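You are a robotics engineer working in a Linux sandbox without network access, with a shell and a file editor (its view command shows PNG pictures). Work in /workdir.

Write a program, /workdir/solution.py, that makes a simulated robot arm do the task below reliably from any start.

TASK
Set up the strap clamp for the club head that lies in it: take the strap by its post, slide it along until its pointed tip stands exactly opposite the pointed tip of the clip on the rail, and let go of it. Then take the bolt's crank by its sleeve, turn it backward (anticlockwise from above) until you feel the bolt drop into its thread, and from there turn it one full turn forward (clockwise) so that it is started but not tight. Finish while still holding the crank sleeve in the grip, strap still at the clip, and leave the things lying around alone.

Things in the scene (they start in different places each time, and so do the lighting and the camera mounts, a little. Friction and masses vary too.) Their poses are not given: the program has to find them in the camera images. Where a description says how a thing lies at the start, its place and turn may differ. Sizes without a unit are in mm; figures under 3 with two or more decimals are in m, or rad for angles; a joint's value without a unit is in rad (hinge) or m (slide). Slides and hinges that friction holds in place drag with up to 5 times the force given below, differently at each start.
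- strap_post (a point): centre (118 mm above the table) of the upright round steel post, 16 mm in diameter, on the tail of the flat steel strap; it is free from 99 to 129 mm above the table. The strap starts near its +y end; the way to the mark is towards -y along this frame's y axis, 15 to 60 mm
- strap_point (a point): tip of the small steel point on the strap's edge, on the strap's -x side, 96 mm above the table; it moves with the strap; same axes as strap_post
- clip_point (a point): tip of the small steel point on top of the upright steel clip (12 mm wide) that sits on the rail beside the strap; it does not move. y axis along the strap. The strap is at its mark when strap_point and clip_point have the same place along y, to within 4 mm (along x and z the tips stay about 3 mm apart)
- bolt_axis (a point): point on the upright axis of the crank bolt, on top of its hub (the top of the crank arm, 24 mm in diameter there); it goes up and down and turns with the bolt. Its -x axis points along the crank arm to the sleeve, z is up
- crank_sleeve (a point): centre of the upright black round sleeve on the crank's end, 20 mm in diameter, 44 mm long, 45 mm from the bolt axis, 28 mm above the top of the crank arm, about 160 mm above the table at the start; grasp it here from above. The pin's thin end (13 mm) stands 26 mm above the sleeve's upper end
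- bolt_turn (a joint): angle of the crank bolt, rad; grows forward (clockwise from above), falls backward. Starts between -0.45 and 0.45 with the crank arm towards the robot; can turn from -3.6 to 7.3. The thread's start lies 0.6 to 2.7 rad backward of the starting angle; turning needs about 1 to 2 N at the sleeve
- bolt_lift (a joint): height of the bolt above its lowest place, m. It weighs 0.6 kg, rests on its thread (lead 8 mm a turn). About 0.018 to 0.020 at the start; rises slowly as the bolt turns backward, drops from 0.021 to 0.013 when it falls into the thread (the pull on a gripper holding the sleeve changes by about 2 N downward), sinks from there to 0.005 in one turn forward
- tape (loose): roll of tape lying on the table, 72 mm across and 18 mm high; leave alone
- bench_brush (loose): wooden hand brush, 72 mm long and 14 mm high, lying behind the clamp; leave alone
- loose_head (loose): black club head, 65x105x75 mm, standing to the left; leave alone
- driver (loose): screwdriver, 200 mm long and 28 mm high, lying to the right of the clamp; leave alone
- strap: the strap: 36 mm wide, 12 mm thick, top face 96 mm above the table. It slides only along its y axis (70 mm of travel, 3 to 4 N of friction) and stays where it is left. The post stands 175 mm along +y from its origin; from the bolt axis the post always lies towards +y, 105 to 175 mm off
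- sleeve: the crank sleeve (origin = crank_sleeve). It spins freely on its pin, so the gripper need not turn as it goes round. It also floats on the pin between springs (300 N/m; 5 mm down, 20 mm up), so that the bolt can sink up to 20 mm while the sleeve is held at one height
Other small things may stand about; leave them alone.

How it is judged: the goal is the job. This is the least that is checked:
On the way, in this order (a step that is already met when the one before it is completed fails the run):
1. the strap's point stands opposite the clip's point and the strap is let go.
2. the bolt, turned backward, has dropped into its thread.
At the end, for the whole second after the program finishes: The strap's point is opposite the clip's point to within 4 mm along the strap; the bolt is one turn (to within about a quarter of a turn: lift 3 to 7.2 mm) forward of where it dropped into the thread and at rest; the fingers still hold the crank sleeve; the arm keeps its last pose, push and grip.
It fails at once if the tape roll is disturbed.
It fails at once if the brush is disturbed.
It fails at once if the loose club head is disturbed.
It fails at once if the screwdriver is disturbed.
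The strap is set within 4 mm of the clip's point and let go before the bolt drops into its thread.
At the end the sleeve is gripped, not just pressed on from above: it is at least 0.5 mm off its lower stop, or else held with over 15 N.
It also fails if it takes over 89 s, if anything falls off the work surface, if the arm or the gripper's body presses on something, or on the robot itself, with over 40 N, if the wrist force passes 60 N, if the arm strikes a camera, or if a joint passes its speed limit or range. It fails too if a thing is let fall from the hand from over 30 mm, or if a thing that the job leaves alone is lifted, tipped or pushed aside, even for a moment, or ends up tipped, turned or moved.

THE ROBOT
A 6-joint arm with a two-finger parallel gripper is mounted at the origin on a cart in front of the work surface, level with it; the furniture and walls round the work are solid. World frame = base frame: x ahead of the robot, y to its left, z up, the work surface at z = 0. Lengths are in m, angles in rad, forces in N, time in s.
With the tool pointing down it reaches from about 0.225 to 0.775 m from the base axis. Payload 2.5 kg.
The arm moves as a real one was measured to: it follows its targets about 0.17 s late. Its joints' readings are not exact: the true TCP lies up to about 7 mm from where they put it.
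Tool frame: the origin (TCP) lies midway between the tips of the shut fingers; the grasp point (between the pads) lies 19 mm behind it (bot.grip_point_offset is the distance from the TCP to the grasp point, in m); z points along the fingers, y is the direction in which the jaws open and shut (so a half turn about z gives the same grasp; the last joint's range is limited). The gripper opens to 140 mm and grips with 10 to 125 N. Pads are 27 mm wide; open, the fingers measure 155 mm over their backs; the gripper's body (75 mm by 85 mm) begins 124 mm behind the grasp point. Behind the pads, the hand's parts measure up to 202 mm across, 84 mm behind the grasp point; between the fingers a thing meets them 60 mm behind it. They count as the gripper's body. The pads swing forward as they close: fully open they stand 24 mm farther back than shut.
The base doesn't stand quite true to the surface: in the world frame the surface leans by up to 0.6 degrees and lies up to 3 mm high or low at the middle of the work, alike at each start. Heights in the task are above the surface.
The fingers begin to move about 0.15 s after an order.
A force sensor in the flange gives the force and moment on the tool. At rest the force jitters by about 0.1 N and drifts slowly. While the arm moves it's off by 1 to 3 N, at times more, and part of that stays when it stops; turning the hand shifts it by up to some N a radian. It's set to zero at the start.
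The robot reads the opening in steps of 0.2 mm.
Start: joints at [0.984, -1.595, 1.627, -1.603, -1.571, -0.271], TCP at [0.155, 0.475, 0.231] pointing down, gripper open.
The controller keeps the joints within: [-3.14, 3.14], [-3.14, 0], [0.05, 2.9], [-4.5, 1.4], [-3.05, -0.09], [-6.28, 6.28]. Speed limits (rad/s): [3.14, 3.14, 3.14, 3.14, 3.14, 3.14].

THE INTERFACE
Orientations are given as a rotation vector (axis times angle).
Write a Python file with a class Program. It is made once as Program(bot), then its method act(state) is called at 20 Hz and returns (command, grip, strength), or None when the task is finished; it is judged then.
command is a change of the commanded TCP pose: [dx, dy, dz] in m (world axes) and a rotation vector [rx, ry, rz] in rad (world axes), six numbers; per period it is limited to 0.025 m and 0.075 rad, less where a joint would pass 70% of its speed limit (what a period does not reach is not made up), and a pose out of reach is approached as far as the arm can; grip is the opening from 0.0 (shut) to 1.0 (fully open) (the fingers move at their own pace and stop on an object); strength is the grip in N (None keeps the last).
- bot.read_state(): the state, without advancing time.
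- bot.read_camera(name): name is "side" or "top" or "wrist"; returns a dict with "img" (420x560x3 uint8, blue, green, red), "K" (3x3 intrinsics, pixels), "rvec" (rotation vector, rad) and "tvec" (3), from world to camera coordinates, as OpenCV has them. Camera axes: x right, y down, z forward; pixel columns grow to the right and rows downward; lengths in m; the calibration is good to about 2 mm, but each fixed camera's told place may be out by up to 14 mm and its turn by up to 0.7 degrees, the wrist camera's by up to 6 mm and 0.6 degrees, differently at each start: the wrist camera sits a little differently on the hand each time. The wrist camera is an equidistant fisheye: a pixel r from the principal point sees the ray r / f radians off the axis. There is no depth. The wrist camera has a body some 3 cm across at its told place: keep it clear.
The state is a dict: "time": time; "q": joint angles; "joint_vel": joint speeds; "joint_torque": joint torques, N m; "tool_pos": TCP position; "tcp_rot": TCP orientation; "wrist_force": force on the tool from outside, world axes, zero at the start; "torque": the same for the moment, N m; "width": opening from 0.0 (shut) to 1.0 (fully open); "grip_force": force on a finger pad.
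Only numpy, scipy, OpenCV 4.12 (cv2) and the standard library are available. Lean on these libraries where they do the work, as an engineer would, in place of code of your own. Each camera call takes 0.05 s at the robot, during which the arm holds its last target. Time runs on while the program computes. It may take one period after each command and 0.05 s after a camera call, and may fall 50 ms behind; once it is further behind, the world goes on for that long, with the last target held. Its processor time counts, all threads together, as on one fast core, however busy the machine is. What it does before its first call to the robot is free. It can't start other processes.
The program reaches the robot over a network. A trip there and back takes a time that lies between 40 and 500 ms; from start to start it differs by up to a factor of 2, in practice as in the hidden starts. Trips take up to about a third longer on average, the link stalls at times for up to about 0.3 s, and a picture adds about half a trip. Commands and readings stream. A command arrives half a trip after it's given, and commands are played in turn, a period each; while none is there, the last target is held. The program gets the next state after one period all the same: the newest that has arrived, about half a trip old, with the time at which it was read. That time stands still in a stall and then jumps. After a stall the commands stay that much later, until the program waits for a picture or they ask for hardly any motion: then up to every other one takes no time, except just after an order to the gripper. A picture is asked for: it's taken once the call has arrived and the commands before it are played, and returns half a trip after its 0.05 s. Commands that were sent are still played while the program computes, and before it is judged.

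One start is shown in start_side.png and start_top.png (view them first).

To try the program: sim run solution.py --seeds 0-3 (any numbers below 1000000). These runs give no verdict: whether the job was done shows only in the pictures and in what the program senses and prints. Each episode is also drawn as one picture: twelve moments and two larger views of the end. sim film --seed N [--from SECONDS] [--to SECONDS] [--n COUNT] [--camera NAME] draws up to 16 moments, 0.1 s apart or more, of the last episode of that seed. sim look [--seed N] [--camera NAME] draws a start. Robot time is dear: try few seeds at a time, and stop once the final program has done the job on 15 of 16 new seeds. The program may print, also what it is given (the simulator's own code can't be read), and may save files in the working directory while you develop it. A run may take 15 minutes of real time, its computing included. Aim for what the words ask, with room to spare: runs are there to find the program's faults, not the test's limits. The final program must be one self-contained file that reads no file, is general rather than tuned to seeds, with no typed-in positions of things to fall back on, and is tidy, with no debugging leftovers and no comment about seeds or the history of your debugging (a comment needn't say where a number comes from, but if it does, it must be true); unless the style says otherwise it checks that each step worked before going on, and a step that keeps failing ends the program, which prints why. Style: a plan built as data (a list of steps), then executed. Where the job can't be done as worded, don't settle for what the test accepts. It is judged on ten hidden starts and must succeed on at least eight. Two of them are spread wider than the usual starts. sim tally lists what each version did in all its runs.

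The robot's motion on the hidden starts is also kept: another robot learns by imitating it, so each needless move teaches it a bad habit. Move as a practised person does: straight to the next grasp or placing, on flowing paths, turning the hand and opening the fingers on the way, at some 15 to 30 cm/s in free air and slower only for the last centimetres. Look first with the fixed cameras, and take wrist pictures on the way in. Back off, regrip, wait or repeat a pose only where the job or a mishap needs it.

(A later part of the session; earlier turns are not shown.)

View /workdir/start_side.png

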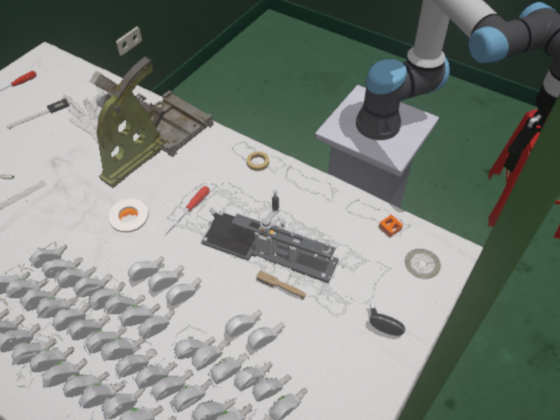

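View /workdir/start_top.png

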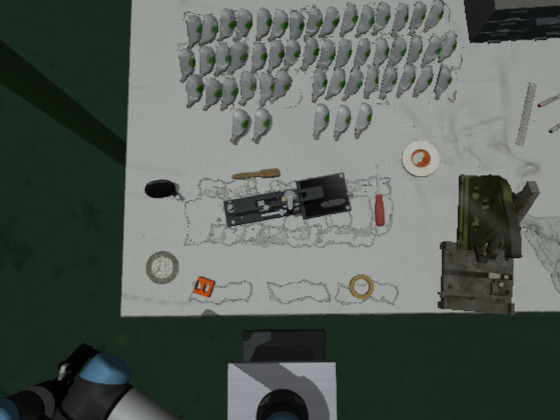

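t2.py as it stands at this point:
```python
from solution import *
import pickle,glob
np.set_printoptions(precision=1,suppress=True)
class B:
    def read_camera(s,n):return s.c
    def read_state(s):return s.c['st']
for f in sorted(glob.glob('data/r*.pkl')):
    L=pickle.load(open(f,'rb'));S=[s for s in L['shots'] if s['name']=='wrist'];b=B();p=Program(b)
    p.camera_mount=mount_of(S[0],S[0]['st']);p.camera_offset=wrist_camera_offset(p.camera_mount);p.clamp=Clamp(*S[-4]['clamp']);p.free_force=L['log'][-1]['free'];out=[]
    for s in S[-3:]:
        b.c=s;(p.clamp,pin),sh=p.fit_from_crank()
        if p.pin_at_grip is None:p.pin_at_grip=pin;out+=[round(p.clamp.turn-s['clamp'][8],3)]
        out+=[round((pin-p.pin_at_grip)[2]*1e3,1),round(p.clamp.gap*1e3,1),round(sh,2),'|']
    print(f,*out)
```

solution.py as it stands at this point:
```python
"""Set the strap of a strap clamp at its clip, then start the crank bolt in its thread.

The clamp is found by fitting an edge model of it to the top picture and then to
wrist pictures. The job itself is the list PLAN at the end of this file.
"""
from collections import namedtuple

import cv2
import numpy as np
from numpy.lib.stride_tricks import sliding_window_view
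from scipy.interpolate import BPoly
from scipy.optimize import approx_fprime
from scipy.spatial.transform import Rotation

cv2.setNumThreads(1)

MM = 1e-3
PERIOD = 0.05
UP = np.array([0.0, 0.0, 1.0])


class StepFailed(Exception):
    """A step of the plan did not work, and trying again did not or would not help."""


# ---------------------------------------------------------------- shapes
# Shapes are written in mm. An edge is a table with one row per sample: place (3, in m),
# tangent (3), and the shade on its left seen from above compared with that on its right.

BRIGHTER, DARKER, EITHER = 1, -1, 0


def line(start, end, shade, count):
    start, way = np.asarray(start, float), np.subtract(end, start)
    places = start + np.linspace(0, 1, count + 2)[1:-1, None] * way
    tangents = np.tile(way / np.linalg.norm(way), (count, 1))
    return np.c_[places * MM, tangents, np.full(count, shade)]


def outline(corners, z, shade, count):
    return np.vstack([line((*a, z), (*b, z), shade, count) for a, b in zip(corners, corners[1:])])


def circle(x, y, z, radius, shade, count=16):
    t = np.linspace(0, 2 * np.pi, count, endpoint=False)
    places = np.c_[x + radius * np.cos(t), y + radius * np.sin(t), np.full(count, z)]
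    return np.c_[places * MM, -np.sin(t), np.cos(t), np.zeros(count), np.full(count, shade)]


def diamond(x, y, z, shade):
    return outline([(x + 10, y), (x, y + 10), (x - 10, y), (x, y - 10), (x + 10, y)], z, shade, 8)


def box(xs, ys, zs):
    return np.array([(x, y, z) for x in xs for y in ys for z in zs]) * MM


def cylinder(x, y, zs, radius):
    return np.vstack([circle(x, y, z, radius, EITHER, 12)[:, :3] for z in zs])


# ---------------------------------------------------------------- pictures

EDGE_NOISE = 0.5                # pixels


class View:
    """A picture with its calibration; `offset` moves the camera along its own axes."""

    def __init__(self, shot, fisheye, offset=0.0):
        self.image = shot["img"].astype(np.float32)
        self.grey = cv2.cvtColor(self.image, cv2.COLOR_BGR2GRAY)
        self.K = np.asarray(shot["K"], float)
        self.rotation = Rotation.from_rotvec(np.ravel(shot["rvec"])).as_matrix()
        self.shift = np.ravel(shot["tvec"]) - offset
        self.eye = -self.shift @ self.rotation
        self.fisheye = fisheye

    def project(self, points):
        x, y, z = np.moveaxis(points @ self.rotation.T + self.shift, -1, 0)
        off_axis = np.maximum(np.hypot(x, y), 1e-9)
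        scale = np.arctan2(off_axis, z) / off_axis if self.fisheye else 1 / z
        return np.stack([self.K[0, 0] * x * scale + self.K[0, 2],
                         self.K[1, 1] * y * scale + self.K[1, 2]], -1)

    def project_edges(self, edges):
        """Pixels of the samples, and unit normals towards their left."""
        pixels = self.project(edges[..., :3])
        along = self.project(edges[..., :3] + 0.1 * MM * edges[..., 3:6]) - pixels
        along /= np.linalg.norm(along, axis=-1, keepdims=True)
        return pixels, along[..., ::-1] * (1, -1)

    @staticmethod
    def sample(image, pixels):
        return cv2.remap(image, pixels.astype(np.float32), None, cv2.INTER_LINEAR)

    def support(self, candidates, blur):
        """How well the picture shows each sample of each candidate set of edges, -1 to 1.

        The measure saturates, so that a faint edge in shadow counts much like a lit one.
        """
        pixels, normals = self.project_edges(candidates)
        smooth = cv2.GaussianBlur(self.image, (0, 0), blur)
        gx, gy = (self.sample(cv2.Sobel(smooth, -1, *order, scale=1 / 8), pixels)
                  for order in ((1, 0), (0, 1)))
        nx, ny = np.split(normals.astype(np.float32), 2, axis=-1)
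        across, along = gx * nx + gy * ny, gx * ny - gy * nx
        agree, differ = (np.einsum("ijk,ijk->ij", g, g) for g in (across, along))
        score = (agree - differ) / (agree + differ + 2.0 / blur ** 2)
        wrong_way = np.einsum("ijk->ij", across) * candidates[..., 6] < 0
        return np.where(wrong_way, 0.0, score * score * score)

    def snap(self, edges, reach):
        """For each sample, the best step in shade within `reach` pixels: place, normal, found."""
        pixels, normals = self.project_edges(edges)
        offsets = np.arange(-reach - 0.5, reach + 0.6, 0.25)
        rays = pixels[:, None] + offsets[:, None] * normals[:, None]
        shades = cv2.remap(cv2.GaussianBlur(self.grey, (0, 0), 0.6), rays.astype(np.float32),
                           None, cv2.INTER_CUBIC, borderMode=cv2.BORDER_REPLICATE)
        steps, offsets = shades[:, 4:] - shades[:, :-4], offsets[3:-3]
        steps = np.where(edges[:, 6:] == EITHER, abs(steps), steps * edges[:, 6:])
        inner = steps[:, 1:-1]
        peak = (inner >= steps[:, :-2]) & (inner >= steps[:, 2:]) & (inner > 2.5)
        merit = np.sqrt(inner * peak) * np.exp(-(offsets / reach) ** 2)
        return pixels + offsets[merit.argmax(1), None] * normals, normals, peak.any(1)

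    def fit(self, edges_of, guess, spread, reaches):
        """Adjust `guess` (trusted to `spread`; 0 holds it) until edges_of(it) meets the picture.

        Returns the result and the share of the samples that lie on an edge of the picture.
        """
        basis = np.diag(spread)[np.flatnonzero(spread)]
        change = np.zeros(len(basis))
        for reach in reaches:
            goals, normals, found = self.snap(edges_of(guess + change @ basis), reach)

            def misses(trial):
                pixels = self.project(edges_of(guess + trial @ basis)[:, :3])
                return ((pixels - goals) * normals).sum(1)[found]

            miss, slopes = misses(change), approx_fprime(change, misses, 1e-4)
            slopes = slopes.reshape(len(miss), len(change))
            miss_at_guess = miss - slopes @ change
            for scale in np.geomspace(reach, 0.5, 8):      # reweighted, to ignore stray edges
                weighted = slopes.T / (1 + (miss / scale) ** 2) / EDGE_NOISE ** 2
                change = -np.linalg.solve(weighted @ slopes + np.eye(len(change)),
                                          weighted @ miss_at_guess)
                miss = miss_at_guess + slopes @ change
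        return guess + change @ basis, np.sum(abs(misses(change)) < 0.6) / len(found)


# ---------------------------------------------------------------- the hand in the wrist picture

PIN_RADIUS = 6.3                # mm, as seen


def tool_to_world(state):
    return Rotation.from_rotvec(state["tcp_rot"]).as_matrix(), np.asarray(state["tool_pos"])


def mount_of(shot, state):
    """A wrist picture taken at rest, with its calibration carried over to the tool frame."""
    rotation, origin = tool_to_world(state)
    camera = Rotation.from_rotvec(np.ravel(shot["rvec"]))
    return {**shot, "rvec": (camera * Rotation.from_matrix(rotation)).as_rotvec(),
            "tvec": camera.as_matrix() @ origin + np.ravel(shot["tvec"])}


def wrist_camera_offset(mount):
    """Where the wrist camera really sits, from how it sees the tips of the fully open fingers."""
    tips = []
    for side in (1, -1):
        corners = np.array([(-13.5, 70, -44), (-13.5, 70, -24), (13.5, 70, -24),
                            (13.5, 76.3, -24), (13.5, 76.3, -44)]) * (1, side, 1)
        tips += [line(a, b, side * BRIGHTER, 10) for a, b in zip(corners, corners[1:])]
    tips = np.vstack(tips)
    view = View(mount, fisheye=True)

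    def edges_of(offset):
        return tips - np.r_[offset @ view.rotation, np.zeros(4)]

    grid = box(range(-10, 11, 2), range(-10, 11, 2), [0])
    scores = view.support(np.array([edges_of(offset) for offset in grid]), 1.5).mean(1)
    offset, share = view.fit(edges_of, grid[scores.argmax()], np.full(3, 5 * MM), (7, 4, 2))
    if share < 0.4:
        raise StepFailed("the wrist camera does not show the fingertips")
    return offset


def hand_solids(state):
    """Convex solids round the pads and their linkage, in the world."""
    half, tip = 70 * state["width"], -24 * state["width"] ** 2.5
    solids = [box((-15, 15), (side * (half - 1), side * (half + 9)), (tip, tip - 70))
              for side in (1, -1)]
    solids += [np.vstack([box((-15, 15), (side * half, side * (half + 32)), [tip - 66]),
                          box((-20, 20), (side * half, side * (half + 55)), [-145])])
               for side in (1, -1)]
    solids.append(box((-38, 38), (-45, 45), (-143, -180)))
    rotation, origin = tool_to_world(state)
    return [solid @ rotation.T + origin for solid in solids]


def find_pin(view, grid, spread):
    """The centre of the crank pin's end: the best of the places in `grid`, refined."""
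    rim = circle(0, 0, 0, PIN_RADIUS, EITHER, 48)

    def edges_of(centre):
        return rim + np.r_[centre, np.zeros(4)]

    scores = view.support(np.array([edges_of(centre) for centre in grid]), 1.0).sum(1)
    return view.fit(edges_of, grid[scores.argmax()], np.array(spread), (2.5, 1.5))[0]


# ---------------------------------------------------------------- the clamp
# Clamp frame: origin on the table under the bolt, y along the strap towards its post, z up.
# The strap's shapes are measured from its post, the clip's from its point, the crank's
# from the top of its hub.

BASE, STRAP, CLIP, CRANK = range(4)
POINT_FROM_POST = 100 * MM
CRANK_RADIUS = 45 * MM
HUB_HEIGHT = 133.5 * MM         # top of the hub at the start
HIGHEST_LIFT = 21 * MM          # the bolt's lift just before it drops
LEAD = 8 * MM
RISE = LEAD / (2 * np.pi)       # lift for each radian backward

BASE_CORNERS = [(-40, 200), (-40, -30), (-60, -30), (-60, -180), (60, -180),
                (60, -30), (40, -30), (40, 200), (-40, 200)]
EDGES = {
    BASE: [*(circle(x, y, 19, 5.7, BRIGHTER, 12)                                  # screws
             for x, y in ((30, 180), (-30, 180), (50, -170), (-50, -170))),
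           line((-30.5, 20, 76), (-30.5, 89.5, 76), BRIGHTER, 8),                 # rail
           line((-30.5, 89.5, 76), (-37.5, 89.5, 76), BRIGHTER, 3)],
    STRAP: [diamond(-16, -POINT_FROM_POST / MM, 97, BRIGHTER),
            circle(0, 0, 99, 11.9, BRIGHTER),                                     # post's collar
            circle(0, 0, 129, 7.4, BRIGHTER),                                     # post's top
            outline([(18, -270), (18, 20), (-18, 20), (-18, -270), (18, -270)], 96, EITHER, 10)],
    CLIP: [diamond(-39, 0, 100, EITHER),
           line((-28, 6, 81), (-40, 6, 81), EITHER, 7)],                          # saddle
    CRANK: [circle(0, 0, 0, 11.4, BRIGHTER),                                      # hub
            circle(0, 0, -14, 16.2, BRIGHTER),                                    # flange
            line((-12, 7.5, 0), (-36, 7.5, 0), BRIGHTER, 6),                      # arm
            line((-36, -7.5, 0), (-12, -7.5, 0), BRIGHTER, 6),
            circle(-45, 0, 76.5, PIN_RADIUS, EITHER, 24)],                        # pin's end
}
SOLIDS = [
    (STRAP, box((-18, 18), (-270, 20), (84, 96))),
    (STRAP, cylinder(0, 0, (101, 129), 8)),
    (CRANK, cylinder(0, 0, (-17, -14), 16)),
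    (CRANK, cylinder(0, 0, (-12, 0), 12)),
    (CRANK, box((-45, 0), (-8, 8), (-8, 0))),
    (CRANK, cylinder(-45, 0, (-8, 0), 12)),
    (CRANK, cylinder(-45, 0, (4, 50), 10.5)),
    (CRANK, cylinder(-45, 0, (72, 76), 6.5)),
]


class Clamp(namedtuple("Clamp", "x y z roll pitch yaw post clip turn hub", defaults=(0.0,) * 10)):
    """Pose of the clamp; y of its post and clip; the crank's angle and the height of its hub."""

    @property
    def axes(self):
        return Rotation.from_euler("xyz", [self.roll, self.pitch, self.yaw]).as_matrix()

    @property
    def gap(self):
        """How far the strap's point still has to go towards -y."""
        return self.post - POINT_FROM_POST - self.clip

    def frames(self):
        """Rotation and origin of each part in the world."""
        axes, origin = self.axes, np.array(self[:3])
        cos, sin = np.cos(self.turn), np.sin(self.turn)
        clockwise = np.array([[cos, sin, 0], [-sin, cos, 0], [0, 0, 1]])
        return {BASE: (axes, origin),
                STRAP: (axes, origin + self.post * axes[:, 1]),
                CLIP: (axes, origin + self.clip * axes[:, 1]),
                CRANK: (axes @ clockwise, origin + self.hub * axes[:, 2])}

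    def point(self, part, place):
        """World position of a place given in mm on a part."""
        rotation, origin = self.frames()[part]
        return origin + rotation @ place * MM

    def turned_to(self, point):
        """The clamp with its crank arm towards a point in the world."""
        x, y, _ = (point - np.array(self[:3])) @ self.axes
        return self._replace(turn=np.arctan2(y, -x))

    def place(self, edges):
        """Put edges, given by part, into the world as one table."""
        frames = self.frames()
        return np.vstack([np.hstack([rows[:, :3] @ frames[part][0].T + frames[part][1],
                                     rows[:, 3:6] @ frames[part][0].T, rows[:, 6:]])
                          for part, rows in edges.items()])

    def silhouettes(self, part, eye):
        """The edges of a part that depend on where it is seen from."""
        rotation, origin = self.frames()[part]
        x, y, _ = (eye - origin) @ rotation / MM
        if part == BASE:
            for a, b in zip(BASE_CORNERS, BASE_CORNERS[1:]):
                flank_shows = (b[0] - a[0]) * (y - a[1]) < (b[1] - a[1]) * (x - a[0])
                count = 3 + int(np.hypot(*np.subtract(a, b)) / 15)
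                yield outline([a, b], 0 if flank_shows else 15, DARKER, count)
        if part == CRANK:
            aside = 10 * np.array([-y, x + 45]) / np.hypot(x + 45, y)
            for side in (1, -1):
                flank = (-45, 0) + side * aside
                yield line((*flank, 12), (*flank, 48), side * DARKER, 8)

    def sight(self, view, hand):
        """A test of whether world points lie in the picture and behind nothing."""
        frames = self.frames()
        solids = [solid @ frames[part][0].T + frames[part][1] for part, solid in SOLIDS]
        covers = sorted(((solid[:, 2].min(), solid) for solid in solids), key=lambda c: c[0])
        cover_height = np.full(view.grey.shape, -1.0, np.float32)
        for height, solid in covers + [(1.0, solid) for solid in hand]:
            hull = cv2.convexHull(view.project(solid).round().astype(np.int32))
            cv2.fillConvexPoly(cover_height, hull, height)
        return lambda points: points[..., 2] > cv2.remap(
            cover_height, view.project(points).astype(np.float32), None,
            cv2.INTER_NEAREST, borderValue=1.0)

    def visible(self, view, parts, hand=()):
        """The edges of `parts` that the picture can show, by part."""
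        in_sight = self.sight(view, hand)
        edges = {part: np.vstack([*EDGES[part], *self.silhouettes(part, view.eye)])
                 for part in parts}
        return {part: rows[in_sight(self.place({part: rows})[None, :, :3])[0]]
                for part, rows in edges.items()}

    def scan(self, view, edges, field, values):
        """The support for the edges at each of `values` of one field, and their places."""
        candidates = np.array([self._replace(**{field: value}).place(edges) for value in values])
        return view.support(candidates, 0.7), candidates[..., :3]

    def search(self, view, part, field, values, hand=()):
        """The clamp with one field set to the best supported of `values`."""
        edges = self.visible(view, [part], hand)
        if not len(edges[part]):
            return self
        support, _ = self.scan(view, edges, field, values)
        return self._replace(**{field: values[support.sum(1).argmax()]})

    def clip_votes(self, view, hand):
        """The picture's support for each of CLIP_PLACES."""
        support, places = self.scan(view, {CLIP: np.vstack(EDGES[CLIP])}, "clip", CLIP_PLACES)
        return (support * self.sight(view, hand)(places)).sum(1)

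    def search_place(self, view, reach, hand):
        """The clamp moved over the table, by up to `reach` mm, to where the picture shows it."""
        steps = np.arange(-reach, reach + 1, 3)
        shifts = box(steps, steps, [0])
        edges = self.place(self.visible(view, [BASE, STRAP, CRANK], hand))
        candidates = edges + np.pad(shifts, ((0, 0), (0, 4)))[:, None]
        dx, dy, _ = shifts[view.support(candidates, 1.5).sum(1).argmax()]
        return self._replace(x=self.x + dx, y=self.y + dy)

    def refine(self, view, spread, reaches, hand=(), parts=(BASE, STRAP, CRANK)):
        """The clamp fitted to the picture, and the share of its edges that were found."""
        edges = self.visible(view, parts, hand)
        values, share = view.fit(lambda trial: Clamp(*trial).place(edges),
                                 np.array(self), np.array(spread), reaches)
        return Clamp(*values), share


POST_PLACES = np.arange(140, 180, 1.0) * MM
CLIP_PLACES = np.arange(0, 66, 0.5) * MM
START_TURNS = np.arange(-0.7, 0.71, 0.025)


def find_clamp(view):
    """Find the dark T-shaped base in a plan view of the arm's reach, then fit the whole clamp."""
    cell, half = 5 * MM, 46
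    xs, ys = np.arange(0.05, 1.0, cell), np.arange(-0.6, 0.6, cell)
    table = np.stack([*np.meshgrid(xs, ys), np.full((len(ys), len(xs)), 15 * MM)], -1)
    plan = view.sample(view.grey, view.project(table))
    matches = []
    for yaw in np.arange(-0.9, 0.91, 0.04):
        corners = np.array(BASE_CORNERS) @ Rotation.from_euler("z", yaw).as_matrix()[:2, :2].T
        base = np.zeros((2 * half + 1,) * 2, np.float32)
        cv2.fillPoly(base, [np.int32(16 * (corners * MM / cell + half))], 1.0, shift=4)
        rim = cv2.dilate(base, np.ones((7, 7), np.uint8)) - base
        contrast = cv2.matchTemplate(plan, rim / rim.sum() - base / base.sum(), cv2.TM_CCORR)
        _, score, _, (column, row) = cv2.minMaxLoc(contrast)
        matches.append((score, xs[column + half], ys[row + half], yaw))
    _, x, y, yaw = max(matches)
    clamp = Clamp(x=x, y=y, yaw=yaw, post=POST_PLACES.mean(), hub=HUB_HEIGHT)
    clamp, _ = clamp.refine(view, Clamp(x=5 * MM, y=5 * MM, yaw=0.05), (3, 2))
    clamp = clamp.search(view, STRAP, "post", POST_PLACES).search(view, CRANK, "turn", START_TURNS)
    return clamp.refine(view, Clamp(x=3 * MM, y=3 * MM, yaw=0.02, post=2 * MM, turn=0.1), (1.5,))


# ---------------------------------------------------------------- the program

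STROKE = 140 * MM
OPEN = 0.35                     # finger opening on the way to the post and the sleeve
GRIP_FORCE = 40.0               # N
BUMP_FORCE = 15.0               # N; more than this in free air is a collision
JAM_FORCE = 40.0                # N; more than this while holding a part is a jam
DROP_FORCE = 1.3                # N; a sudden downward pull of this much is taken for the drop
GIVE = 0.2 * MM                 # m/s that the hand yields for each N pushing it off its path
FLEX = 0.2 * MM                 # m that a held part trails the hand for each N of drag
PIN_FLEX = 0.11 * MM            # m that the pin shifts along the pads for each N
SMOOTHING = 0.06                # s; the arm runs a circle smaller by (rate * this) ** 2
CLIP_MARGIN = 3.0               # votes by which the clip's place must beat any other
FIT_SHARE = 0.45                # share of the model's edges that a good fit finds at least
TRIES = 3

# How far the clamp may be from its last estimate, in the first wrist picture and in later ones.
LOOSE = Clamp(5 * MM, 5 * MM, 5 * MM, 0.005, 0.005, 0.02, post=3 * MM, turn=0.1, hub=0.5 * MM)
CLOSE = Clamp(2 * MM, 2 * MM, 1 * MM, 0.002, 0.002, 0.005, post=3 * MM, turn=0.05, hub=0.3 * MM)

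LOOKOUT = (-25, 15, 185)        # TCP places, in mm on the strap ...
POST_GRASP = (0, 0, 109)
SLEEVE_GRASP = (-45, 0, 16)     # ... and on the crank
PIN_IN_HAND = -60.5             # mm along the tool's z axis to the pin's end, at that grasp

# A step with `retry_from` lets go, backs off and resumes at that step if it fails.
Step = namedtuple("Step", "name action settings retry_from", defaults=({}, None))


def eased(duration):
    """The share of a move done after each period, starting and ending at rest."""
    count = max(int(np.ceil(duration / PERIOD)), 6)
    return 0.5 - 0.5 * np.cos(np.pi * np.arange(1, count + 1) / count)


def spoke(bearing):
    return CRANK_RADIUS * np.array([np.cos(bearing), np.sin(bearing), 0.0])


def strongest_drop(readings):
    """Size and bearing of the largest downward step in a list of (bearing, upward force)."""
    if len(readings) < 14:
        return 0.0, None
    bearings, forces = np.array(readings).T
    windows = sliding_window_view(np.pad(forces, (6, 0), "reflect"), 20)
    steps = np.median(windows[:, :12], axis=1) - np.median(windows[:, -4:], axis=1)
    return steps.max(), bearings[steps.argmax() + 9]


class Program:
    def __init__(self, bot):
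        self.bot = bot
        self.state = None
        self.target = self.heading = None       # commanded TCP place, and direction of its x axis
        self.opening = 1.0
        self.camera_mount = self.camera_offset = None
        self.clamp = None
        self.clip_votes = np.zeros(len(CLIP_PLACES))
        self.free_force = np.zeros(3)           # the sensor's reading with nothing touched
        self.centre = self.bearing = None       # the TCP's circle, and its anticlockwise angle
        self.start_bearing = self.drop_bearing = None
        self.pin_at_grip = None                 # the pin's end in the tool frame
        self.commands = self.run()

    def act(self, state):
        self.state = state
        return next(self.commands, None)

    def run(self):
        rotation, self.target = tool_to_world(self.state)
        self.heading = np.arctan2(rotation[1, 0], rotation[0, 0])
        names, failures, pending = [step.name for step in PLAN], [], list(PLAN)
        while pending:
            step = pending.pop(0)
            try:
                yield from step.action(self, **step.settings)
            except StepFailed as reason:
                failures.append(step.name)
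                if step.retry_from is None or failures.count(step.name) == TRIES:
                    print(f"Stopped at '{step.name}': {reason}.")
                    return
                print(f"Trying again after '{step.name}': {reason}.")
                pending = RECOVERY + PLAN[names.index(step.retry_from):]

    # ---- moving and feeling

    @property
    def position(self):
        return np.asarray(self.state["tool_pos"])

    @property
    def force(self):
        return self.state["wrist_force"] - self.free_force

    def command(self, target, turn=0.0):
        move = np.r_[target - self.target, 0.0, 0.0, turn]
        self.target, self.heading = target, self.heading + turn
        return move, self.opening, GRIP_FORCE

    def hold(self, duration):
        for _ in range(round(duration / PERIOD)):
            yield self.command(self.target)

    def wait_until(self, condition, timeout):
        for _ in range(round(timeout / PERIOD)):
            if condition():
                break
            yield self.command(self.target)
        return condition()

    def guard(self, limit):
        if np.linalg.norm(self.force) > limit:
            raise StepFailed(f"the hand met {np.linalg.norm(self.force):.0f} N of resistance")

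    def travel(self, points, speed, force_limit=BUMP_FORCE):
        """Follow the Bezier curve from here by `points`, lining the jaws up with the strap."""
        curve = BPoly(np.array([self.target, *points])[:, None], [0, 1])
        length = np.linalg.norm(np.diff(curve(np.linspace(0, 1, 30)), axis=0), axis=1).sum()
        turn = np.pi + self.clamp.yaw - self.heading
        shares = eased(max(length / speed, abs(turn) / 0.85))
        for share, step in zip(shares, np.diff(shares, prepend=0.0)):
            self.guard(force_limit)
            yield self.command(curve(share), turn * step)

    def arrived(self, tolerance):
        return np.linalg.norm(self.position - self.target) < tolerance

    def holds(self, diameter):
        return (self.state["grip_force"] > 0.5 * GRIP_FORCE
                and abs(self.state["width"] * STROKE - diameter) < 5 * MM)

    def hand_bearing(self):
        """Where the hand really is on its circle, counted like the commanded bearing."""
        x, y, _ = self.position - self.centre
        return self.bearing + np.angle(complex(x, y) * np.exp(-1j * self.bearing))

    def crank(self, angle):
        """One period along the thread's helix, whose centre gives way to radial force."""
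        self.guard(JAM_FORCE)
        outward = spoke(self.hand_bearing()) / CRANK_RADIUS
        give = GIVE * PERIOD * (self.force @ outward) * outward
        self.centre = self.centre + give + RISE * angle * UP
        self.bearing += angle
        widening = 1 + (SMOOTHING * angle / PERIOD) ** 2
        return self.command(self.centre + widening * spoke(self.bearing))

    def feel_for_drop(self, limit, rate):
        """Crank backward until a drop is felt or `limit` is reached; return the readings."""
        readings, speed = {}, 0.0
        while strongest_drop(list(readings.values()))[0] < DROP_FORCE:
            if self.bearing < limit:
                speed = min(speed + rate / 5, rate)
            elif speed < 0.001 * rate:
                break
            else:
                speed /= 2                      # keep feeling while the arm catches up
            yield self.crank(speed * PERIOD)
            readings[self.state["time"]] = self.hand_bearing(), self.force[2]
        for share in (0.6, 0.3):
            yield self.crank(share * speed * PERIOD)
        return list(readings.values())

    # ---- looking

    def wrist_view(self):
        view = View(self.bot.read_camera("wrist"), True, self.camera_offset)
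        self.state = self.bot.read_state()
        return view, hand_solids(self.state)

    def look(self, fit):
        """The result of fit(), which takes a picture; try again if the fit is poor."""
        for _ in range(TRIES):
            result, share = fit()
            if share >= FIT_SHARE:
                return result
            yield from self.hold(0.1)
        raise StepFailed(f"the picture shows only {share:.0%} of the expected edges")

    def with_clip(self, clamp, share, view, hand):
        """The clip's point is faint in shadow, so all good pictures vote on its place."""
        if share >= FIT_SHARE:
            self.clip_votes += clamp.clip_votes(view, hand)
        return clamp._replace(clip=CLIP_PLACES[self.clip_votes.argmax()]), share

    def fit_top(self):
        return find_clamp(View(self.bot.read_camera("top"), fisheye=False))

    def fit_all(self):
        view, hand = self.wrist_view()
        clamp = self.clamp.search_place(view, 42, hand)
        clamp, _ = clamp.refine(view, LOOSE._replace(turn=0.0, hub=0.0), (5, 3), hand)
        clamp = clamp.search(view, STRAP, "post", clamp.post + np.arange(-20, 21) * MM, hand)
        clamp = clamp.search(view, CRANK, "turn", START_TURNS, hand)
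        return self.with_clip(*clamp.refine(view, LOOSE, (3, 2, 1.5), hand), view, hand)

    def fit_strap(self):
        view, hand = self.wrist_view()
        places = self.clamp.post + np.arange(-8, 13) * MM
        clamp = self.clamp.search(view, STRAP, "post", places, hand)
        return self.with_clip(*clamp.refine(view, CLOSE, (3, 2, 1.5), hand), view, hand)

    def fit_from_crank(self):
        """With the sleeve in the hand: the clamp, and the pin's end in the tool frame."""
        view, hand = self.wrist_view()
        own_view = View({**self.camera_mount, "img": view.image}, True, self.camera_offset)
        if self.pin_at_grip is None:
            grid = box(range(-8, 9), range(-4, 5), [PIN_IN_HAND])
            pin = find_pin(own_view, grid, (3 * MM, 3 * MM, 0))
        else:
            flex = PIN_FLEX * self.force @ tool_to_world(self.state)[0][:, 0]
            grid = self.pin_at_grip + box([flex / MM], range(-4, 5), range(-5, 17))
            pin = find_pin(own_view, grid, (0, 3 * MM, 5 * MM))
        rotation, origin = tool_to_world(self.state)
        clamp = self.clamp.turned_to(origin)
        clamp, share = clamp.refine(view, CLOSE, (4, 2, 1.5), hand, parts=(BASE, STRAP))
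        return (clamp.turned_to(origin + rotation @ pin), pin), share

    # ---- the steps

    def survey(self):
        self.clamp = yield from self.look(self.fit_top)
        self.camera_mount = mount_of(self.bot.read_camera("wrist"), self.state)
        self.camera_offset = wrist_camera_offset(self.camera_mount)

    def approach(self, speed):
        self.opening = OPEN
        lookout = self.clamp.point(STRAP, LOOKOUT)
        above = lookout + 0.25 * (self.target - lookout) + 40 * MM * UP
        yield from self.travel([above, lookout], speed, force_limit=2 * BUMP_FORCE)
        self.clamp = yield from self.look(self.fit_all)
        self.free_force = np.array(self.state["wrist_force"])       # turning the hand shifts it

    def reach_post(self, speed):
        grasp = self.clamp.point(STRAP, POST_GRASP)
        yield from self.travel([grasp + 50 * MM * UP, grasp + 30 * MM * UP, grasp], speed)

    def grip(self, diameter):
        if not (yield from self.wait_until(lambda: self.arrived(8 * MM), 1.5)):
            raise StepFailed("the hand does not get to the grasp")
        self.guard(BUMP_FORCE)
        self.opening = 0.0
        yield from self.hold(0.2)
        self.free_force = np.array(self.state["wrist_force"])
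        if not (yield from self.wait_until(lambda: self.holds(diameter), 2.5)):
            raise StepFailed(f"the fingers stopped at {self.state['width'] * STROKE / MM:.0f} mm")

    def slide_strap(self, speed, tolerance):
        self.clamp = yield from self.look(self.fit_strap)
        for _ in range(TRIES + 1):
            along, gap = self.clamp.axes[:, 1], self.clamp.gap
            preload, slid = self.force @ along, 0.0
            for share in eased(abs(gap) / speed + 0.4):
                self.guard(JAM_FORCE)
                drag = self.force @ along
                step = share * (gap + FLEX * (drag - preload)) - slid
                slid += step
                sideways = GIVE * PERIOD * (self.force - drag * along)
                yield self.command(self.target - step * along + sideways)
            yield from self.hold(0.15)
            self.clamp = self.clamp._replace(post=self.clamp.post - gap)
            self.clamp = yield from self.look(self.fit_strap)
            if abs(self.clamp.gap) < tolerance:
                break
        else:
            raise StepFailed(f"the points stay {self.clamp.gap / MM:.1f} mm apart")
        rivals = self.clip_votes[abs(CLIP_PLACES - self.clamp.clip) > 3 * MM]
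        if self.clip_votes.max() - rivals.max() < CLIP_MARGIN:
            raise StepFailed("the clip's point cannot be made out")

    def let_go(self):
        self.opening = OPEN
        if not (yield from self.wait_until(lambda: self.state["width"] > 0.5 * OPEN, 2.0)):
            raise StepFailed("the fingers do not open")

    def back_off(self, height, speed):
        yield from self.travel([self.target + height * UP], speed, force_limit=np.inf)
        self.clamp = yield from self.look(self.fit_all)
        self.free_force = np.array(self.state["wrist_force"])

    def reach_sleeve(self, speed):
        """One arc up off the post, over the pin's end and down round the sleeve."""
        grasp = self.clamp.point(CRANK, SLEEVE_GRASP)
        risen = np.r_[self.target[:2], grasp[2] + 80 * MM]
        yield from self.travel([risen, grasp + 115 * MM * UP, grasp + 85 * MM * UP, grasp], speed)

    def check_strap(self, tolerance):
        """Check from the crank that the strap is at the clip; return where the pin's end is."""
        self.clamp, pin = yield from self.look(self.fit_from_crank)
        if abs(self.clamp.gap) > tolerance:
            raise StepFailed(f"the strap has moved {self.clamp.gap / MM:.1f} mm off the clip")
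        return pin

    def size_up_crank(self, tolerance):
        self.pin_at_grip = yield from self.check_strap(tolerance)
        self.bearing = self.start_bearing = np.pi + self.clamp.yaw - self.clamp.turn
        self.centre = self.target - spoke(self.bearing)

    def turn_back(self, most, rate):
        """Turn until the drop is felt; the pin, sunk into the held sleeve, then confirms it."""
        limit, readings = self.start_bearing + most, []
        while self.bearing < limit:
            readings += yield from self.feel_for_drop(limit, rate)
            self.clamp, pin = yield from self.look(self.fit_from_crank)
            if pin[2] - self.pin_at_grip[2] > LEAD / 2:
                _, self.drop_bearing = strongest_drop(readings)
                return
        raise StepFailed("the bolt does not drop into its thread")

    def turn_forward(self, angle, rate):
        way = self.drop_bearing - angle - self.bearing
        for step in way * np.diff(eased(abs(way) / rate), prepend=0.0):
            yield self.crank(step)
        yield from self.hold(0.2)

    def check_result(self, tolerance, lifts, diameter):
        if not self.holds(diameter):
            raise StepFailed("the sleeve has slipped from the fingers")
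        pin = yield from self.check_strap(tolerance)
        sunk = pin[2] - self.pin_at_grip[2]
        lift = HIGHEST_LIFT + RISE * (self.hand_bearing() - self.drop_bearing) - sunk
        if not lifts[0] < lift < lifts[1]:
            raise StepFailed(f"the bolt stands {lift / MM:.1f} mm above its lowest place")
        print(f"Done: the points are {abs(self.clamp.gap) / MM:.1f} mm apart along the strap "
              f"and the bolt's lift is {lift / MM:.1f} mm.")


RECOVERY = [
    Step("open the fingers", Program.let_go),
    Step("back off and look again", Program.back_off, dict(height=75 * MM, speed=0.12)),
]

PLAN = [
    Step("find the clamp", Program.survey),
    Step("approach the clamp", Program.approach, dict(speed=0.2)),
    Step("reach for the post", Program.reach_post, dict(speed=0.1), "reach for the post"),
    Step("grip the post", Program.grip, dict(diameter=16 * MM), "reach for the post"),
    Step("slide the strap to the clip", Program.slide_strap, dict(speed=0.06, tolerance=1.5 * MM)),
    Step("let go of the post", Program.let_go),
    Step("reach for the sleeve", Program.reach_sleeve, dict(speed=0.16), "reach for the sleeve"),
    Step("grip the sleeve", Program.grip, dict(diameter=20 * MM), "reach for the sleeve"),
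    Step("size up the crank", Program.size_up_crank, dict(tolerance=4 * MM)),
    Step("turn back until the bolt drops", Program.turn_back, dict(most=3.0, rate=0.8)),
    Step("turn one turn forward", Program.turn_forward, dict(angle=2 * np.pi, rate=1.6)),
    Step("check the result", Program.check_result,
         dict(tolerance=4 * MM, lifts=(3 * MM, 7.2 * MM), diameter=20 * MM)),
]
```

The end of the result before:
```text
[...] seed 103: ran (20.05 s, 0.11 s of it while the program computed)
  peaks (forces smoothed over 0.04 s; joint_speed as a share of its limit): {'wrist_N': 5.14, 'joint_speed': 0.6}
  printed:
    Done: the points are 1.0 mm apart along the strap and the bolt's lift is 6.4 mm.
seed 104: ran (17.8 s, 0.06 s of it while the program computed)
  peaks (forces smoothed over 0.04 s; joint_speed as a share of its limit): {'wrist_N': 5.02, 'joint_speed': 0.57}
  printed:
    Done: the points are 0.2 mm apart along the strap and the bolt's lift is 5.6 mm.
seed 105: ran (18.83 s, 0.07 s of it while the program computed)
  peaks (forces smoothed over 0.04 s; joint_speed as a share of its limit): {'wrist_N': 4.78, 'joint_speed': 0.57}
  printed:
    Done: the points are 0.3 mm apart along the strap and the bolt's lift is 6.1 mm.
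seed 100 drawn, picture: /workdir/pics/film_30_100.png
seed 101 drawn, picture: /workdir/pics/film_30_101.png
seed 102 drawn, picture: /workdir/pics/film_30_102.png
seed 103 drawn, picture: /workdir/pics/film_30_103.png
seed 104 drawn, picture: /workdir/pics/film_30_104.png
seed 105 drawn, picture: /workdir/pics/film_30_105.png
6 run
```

```bash
cd /workdir; python3 - <<'E'
import pickle,glob,numpy as np
for f in sorted(glob.glob('data/r*.pkl')):
    L=pickle.load(open(f,'rb'));l=[e for e in L['log'] if e['step']=='approach the clamp']
    if l:
        P=np.array([e['target'] for e in L['log']]);print('lag at lookout mm',round(np.linalg.norm(l[-1]['target']-L['shots'][2]['st']['tool_pos'])*1e3,1),'peak speed',round(np.linalg.norm(np.diff(P,axis=0),axis=1).max()*20,2))
s=open('solution.py').read()
def rep(a,b):
    global s
    assert s.count(a)==1,a
    s=s.replace(a,b)
rep('''    def arrived(self, tolerance):
        return np.linalg.norm(self.position - self.target) < tolerance
''','''    def arrive(self):
        """Whether the hand nears its target; if not, further moves count from where it is."""
        arrived = yield from self.wait_until(
            lambda: np.linalg.norm(self.position - self.target) < 8 * MM, 1.5)
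        if not arrived:
            self.target = self.position
        return arrived
''')
rep("(yield from self.wait_until(lambda: self.arrived(8 * MM), 1.5))","(yield from self.arrive())")
rep('''        self.free_force = np.array(self.state["wrist_force"])       # turning''','''        yield from self.arrive()
        self.free_force = np.array(self.state["wrist_force"])       # turning''')
open('solution.py','w').write(s)
E
cat solution.py > fault.py; cat >> fault.py <<'E'

DROP_FORCE=99.0
def _miss(action,dx):
    done=[]
    def f(self,**k):
        if not done: done.append(1); self.clamp=self.clamp._replace(x=self.clamp.x+dx)
        yield from action(self,**k)
    return f
PLAN[2]=PLAN[2]._replace(action=_miss(Program.reach_post,-.028))
PLAN[6]=PLAN[6]._replace(action=_miss(Program.reach_sleeve,-.030))
E
sim run fault.py --seeds 9
```

```text
lag at lookout mm 0.6 peak speed 0.26
lag at lookout mm 1.1 peak speed 0.34
lag at lookout mm 0.9 peak speed 0.34
lag at lookout mm 1.1 peak speed 0.34
lag at lookout mm 0.7 peak speed 0.34
seed 9: ran (31.23 s, 0.32 s of it while the program computed)
  peaks (forces smoothed over 0.04 s; joint_speed as a share of its limit): {'wrist_N': 5.41, 'joint_speed': 0.62}
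  printed:
    Trying again after 'grip the post': the fingers stopped at 0 mm.
    Trying again after 'grip the sleeve': the fingers stopped at 0 mm.
    Done: the points are 0.6 mm apart along the strap and the bolt's lift is 6.4 mm.
seed 9 drawn, picture: /workdir/pics/film_31_9.png
1 run
```

```bash
cd /workdir; sim run solution.py --seeds 200-207
```

```text
seed 200: ran (19.44 s, 0.06 s of it while the program computed)
  peaks (forces smoothed over 0.04 s; joint_speed as a share of its limit): {'wrist_N': 4.76, 'joint_speed': 0.49}
  printed:
    Done: the points are 0.3 mm apart along the strap and the bolt's lift is 5.5 mm.
seed 201: ran (18.0 s, 0.1 s of it while the program computed)
  peaks (forces smoothed over 0.04 s; joint_speed as a share of its limit): {'wrist_N': 5.11, 'joint_speed': 0.61}
  printed:
    Done: the points are 0.9 mm apart along the strap and the bolt's lift is 6.2 mm.
seed 202: ran (19.6 s, 0.09 s of it while the program computed)
  peaks (forces smoothed over 0.04 s; joint_speed as a share of its limit): {'wrist_N': 6.06, 'joint_speed': 0.58}
  printed:
    Done: the points are 0.1 mm apart along the strap and the bolt's lift is 6.4 mm.
seed 203: ran (18.62 s, 0.05 s of it while the program computed)
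  peaks (forces smoothed over 0.04 s; joint_speed as a share of its limit): {'wrist_N': 4.9, 'joint_speed': 0.47}
  printed:
    Done: the points are 0.2 mm apart along the strap and the bolt's lift is 5.7 mm.
seed 204: ran (17.93 s, 0.1 s of it while the program computed)
  peaks (forces smoothed over 0.04 s; joint_speed as a share of its limit): {'wrist_N': 5.51, 'joint_speed': 0.58}
  printed:
    Done: the points are 0.3 mm apart along the strap and the bolt's lift is 5.5 mm.
seed 205: ran (17.24 s, 0.11 s of it while the program computed)
  peaks (forces smoothed over 0.04 s; joint_speed as a share of its limit): {'wrist_N': 4.94, 'joint_speed': 0.59}
  printed:
    Done: the points are 0.2 mm apart along the strap and the bolt's lift is 5.5 mm.
seed 206: ran (19.3 s, 0.05 s of it while the program computed)
  peaks (forces smoothed over 0.04 s; joint_speed as a share of its limit): {'wrist_N': 4.64, 'joint_speed': 0.56}
  printed:
    Done: the points are 0.5 mm apart along the strap and the bolt's lift is 6.2 mm.
seed 207: ran (18.41 s, 0.07 s of it while the program computed)
  peaks (forces smoothed over 0.04 s; joint_speed as a share of its limit): {'wrist_N': 6.14, 'joint_speed': 0.57}
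  printed:
    Done: the points are 0.2 mm apart along the strap and the bolt's lift is 6.4 mm.
seed 200 drawn, picture: /workdir/pics/film_39_200.png
seed 201 drawn, picture: /workdir/pics/film_39_201.png
seed 202 drawn, picture: /workdir/pics/film_39_202.png
seed 203 drawn, picture: /workdir/pics/film_39_203.png
seed 204 drawn, picture: /workdir/pics/film_39_204.png
seed 205 drawn, picture: /workdir/pics/film_39_205.png
seed 206 drawn, picture: /workdir/pics/film_39_206.png
seed 207 drawn, picture: /workdir/pics/film_39_207.png
8 run
```

```bash
cd /workdir; sim run solution.py --seeds 208-215 | grep -v drawn; python3 - <<'E'
import cv2,glob,numpy as np
ims=[]
for s in range(200,216):
    im=cv2.imread(glob.glob('pics/film_*_%d.png'%s)[0])[825:965,230:410];im=cv2.resize((255*(im/255)**.7).astype(np.uint8),None,fx=2.6,fy=2.6,interpolation=cv2.INTER_CUBIC)
    cv2.putText(im,str(s),(5,20),0,.7,(0,0,255),2);ims.append(im)
cv2.imwrite('z.png',np.vstack([np.hstack(ims[i:i+4]) for i in range(0,16,4)]))
E
sim tally
```

View /workdir/z.png

```text
seed 208: ran (20.17 s, 0.07 s of it while the program computed)
  peaks (forces smoothed over 0.04 s; joint_speed as a share of its limit): {'wrist_N': 4.93, 'joint_speed': 0.52}
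  printed:
    Done: the points are 1.0 mm apart along the strap and the bolt's lift is 6.1 mm.
seed 209: ran (19.81 s, 0.07 s of it while the program computed)
  peaks (forces smoothed over 0.04 s; joint_speed as a share of its limit): {'wrist_N': 5.6, 'joint_speed': 0.43}
  printed:
    Done: the points are 0.3 mm apart along the strap and the bolt's lift is 6.0 mm.
seed 210: ran (19.92 s, 0.08 s of it while the program computed)
  peaks (forces smoothed over 0.04 s; joint_speed as a share of its limit): {'wrist_N': 5.34, 'joint_speed': 0.48}
  printed:
    Done: the points are 0.3 mm apart along the strap and the bolt's lift is 6.0 mm.
seed 211: ran (19.62 s, 0.06 s of it while the program computed)
  peaks (forces smoothed over 0.04 s; joint_speed as a share of its limit): {'wrist_N': 5.37, 'joint_speed': 0.66}
  printed:
    Done: the points are 0.0 mm apart along the strap and the bolt's lift is 5.6 mm.
seed 212: ran (19.77 s, 0.13 s of it while the program computed)
  peaks (forces smoothed over 0.04 s; joint_speed as a share of its limit): {'wrist_N': 6.0, 'joint_speed': 0.63}
  printed:
    Done: the points are 0.1 mm apart along the strap and the bolt's lift is 6.2 mm.
seed 213: ran (19.1 s, 0.12 s of it while the program computed)
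  peaks (forces smoothed over 0.04 s; joint_speed as a share of its limit): {'wrist_N': 5.92, 'joint_speed': 0.61}
  printed:
    Done: the points are 0.2 mm apart along the strap and the bolt's lift is 5.8 mm.
seed 214: ran (17.75 s, 0.12 s of it while the program computed)
  peaks (forces smoothed over 0.04 s; joint_speed as a share of its limit): {'wrist_N': 5.17, 'joint_speed': 0.59}
  printed:
    Done: the points are 0.0 mm apart along the strap and the bolt's lift is 5.9 mm.
seed 215: ran (17.72 s, 0.07 s of it while the program computed)
  peaks (forces smoothed over 0.04 s; joint_speed as a share of its limit): {'wrist_N': 4.89, 'joint_speed': 0.6}
  printed:
    Done: the points are 0.5 mm apart along the strap and the bolt's lift is 6.3 mm.
8 run
version 1, probe0.py: 12 runs, on seeds 0-11; peak wrist force 0 N, highest fall 0 mm, largest shift of a thing to be left alone 0 mm
version 2, probe1.py: 1 runs, on seeds 3; peak wrist force 2 N, highest fall 0 mm, largest shift of a thing to be left alone 0 mm
version 3, dev.py: 1 runs, on seeds 3; peak wrist force 8 N, highest fall 0 mm, largest shift of a thing to be left alone 0 mm
version 4, dev.py: 5 runs, on seeds 4-8; peak wrist force 11 N, highest fall 0 mm, largest shift of a thing to be left alone 0 mm
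version 5, dev.py: 5 runs, on seeds 0-2,10-11; peak wrist force 6 N, highest fall 0 mm, largest shift of a thing to be left alone 0 mm
version 6, solution.py: 6 runs, on seeds 100-105; peak wrist force 6 N, highest fall 0 mm, largest shift of a thing to be left alone 0 mm
version 7, fault.py: 1 runs, on seeds 9; peak wrist force 5 N, highest fall 0 mm, largest shift of a thing to be left alone 0 mm
version 8, solution.py as it stands: 16 runs, on seeds 200-215; peak wrist force 6 N, highest fall 0 mm, largest shift of a thing to be left alone 0 mm
```

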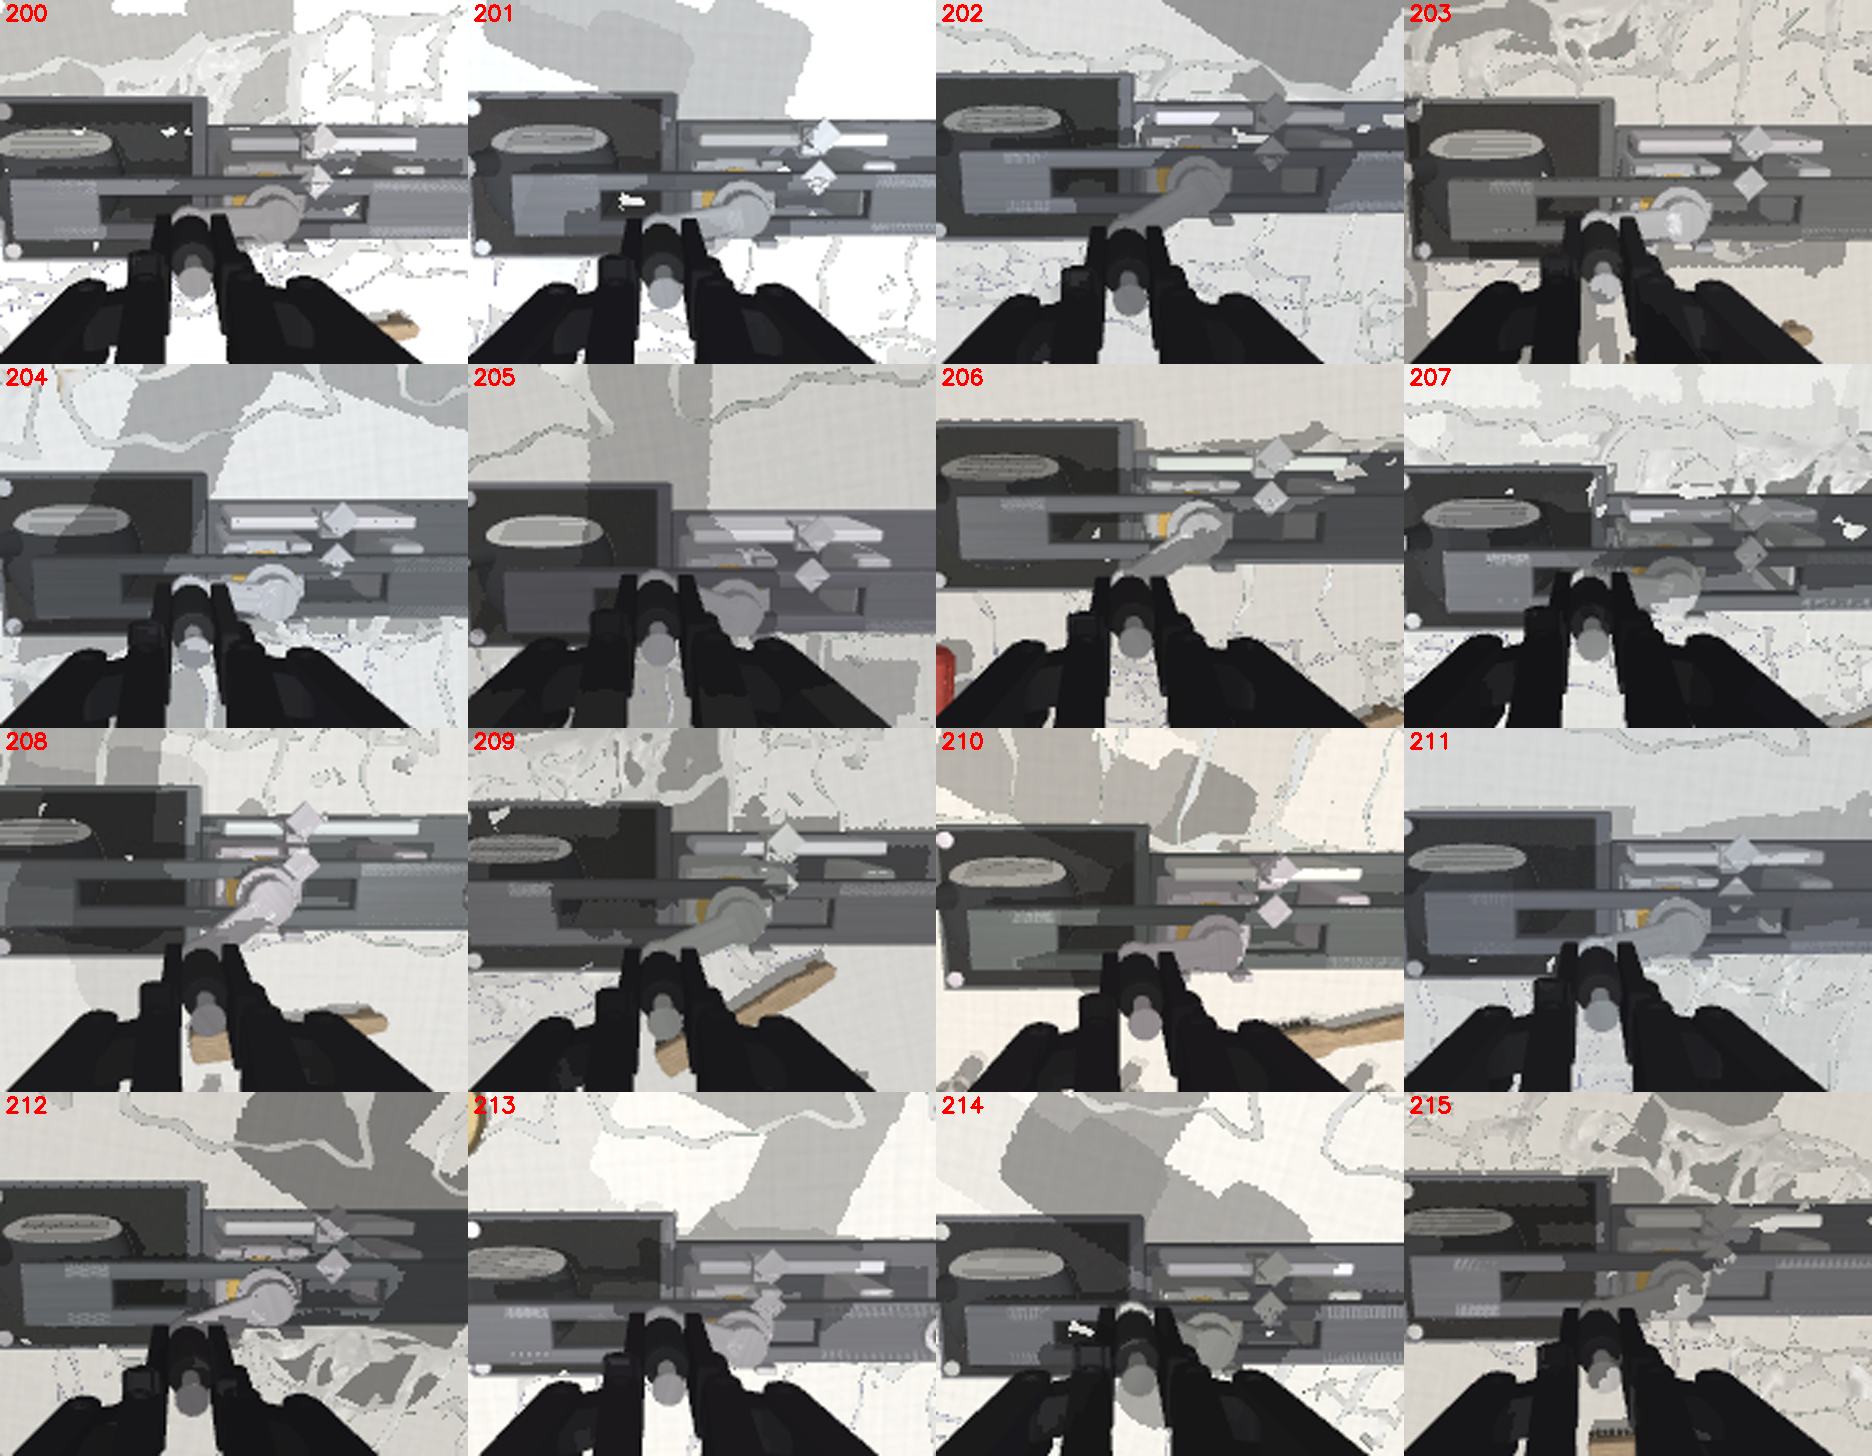

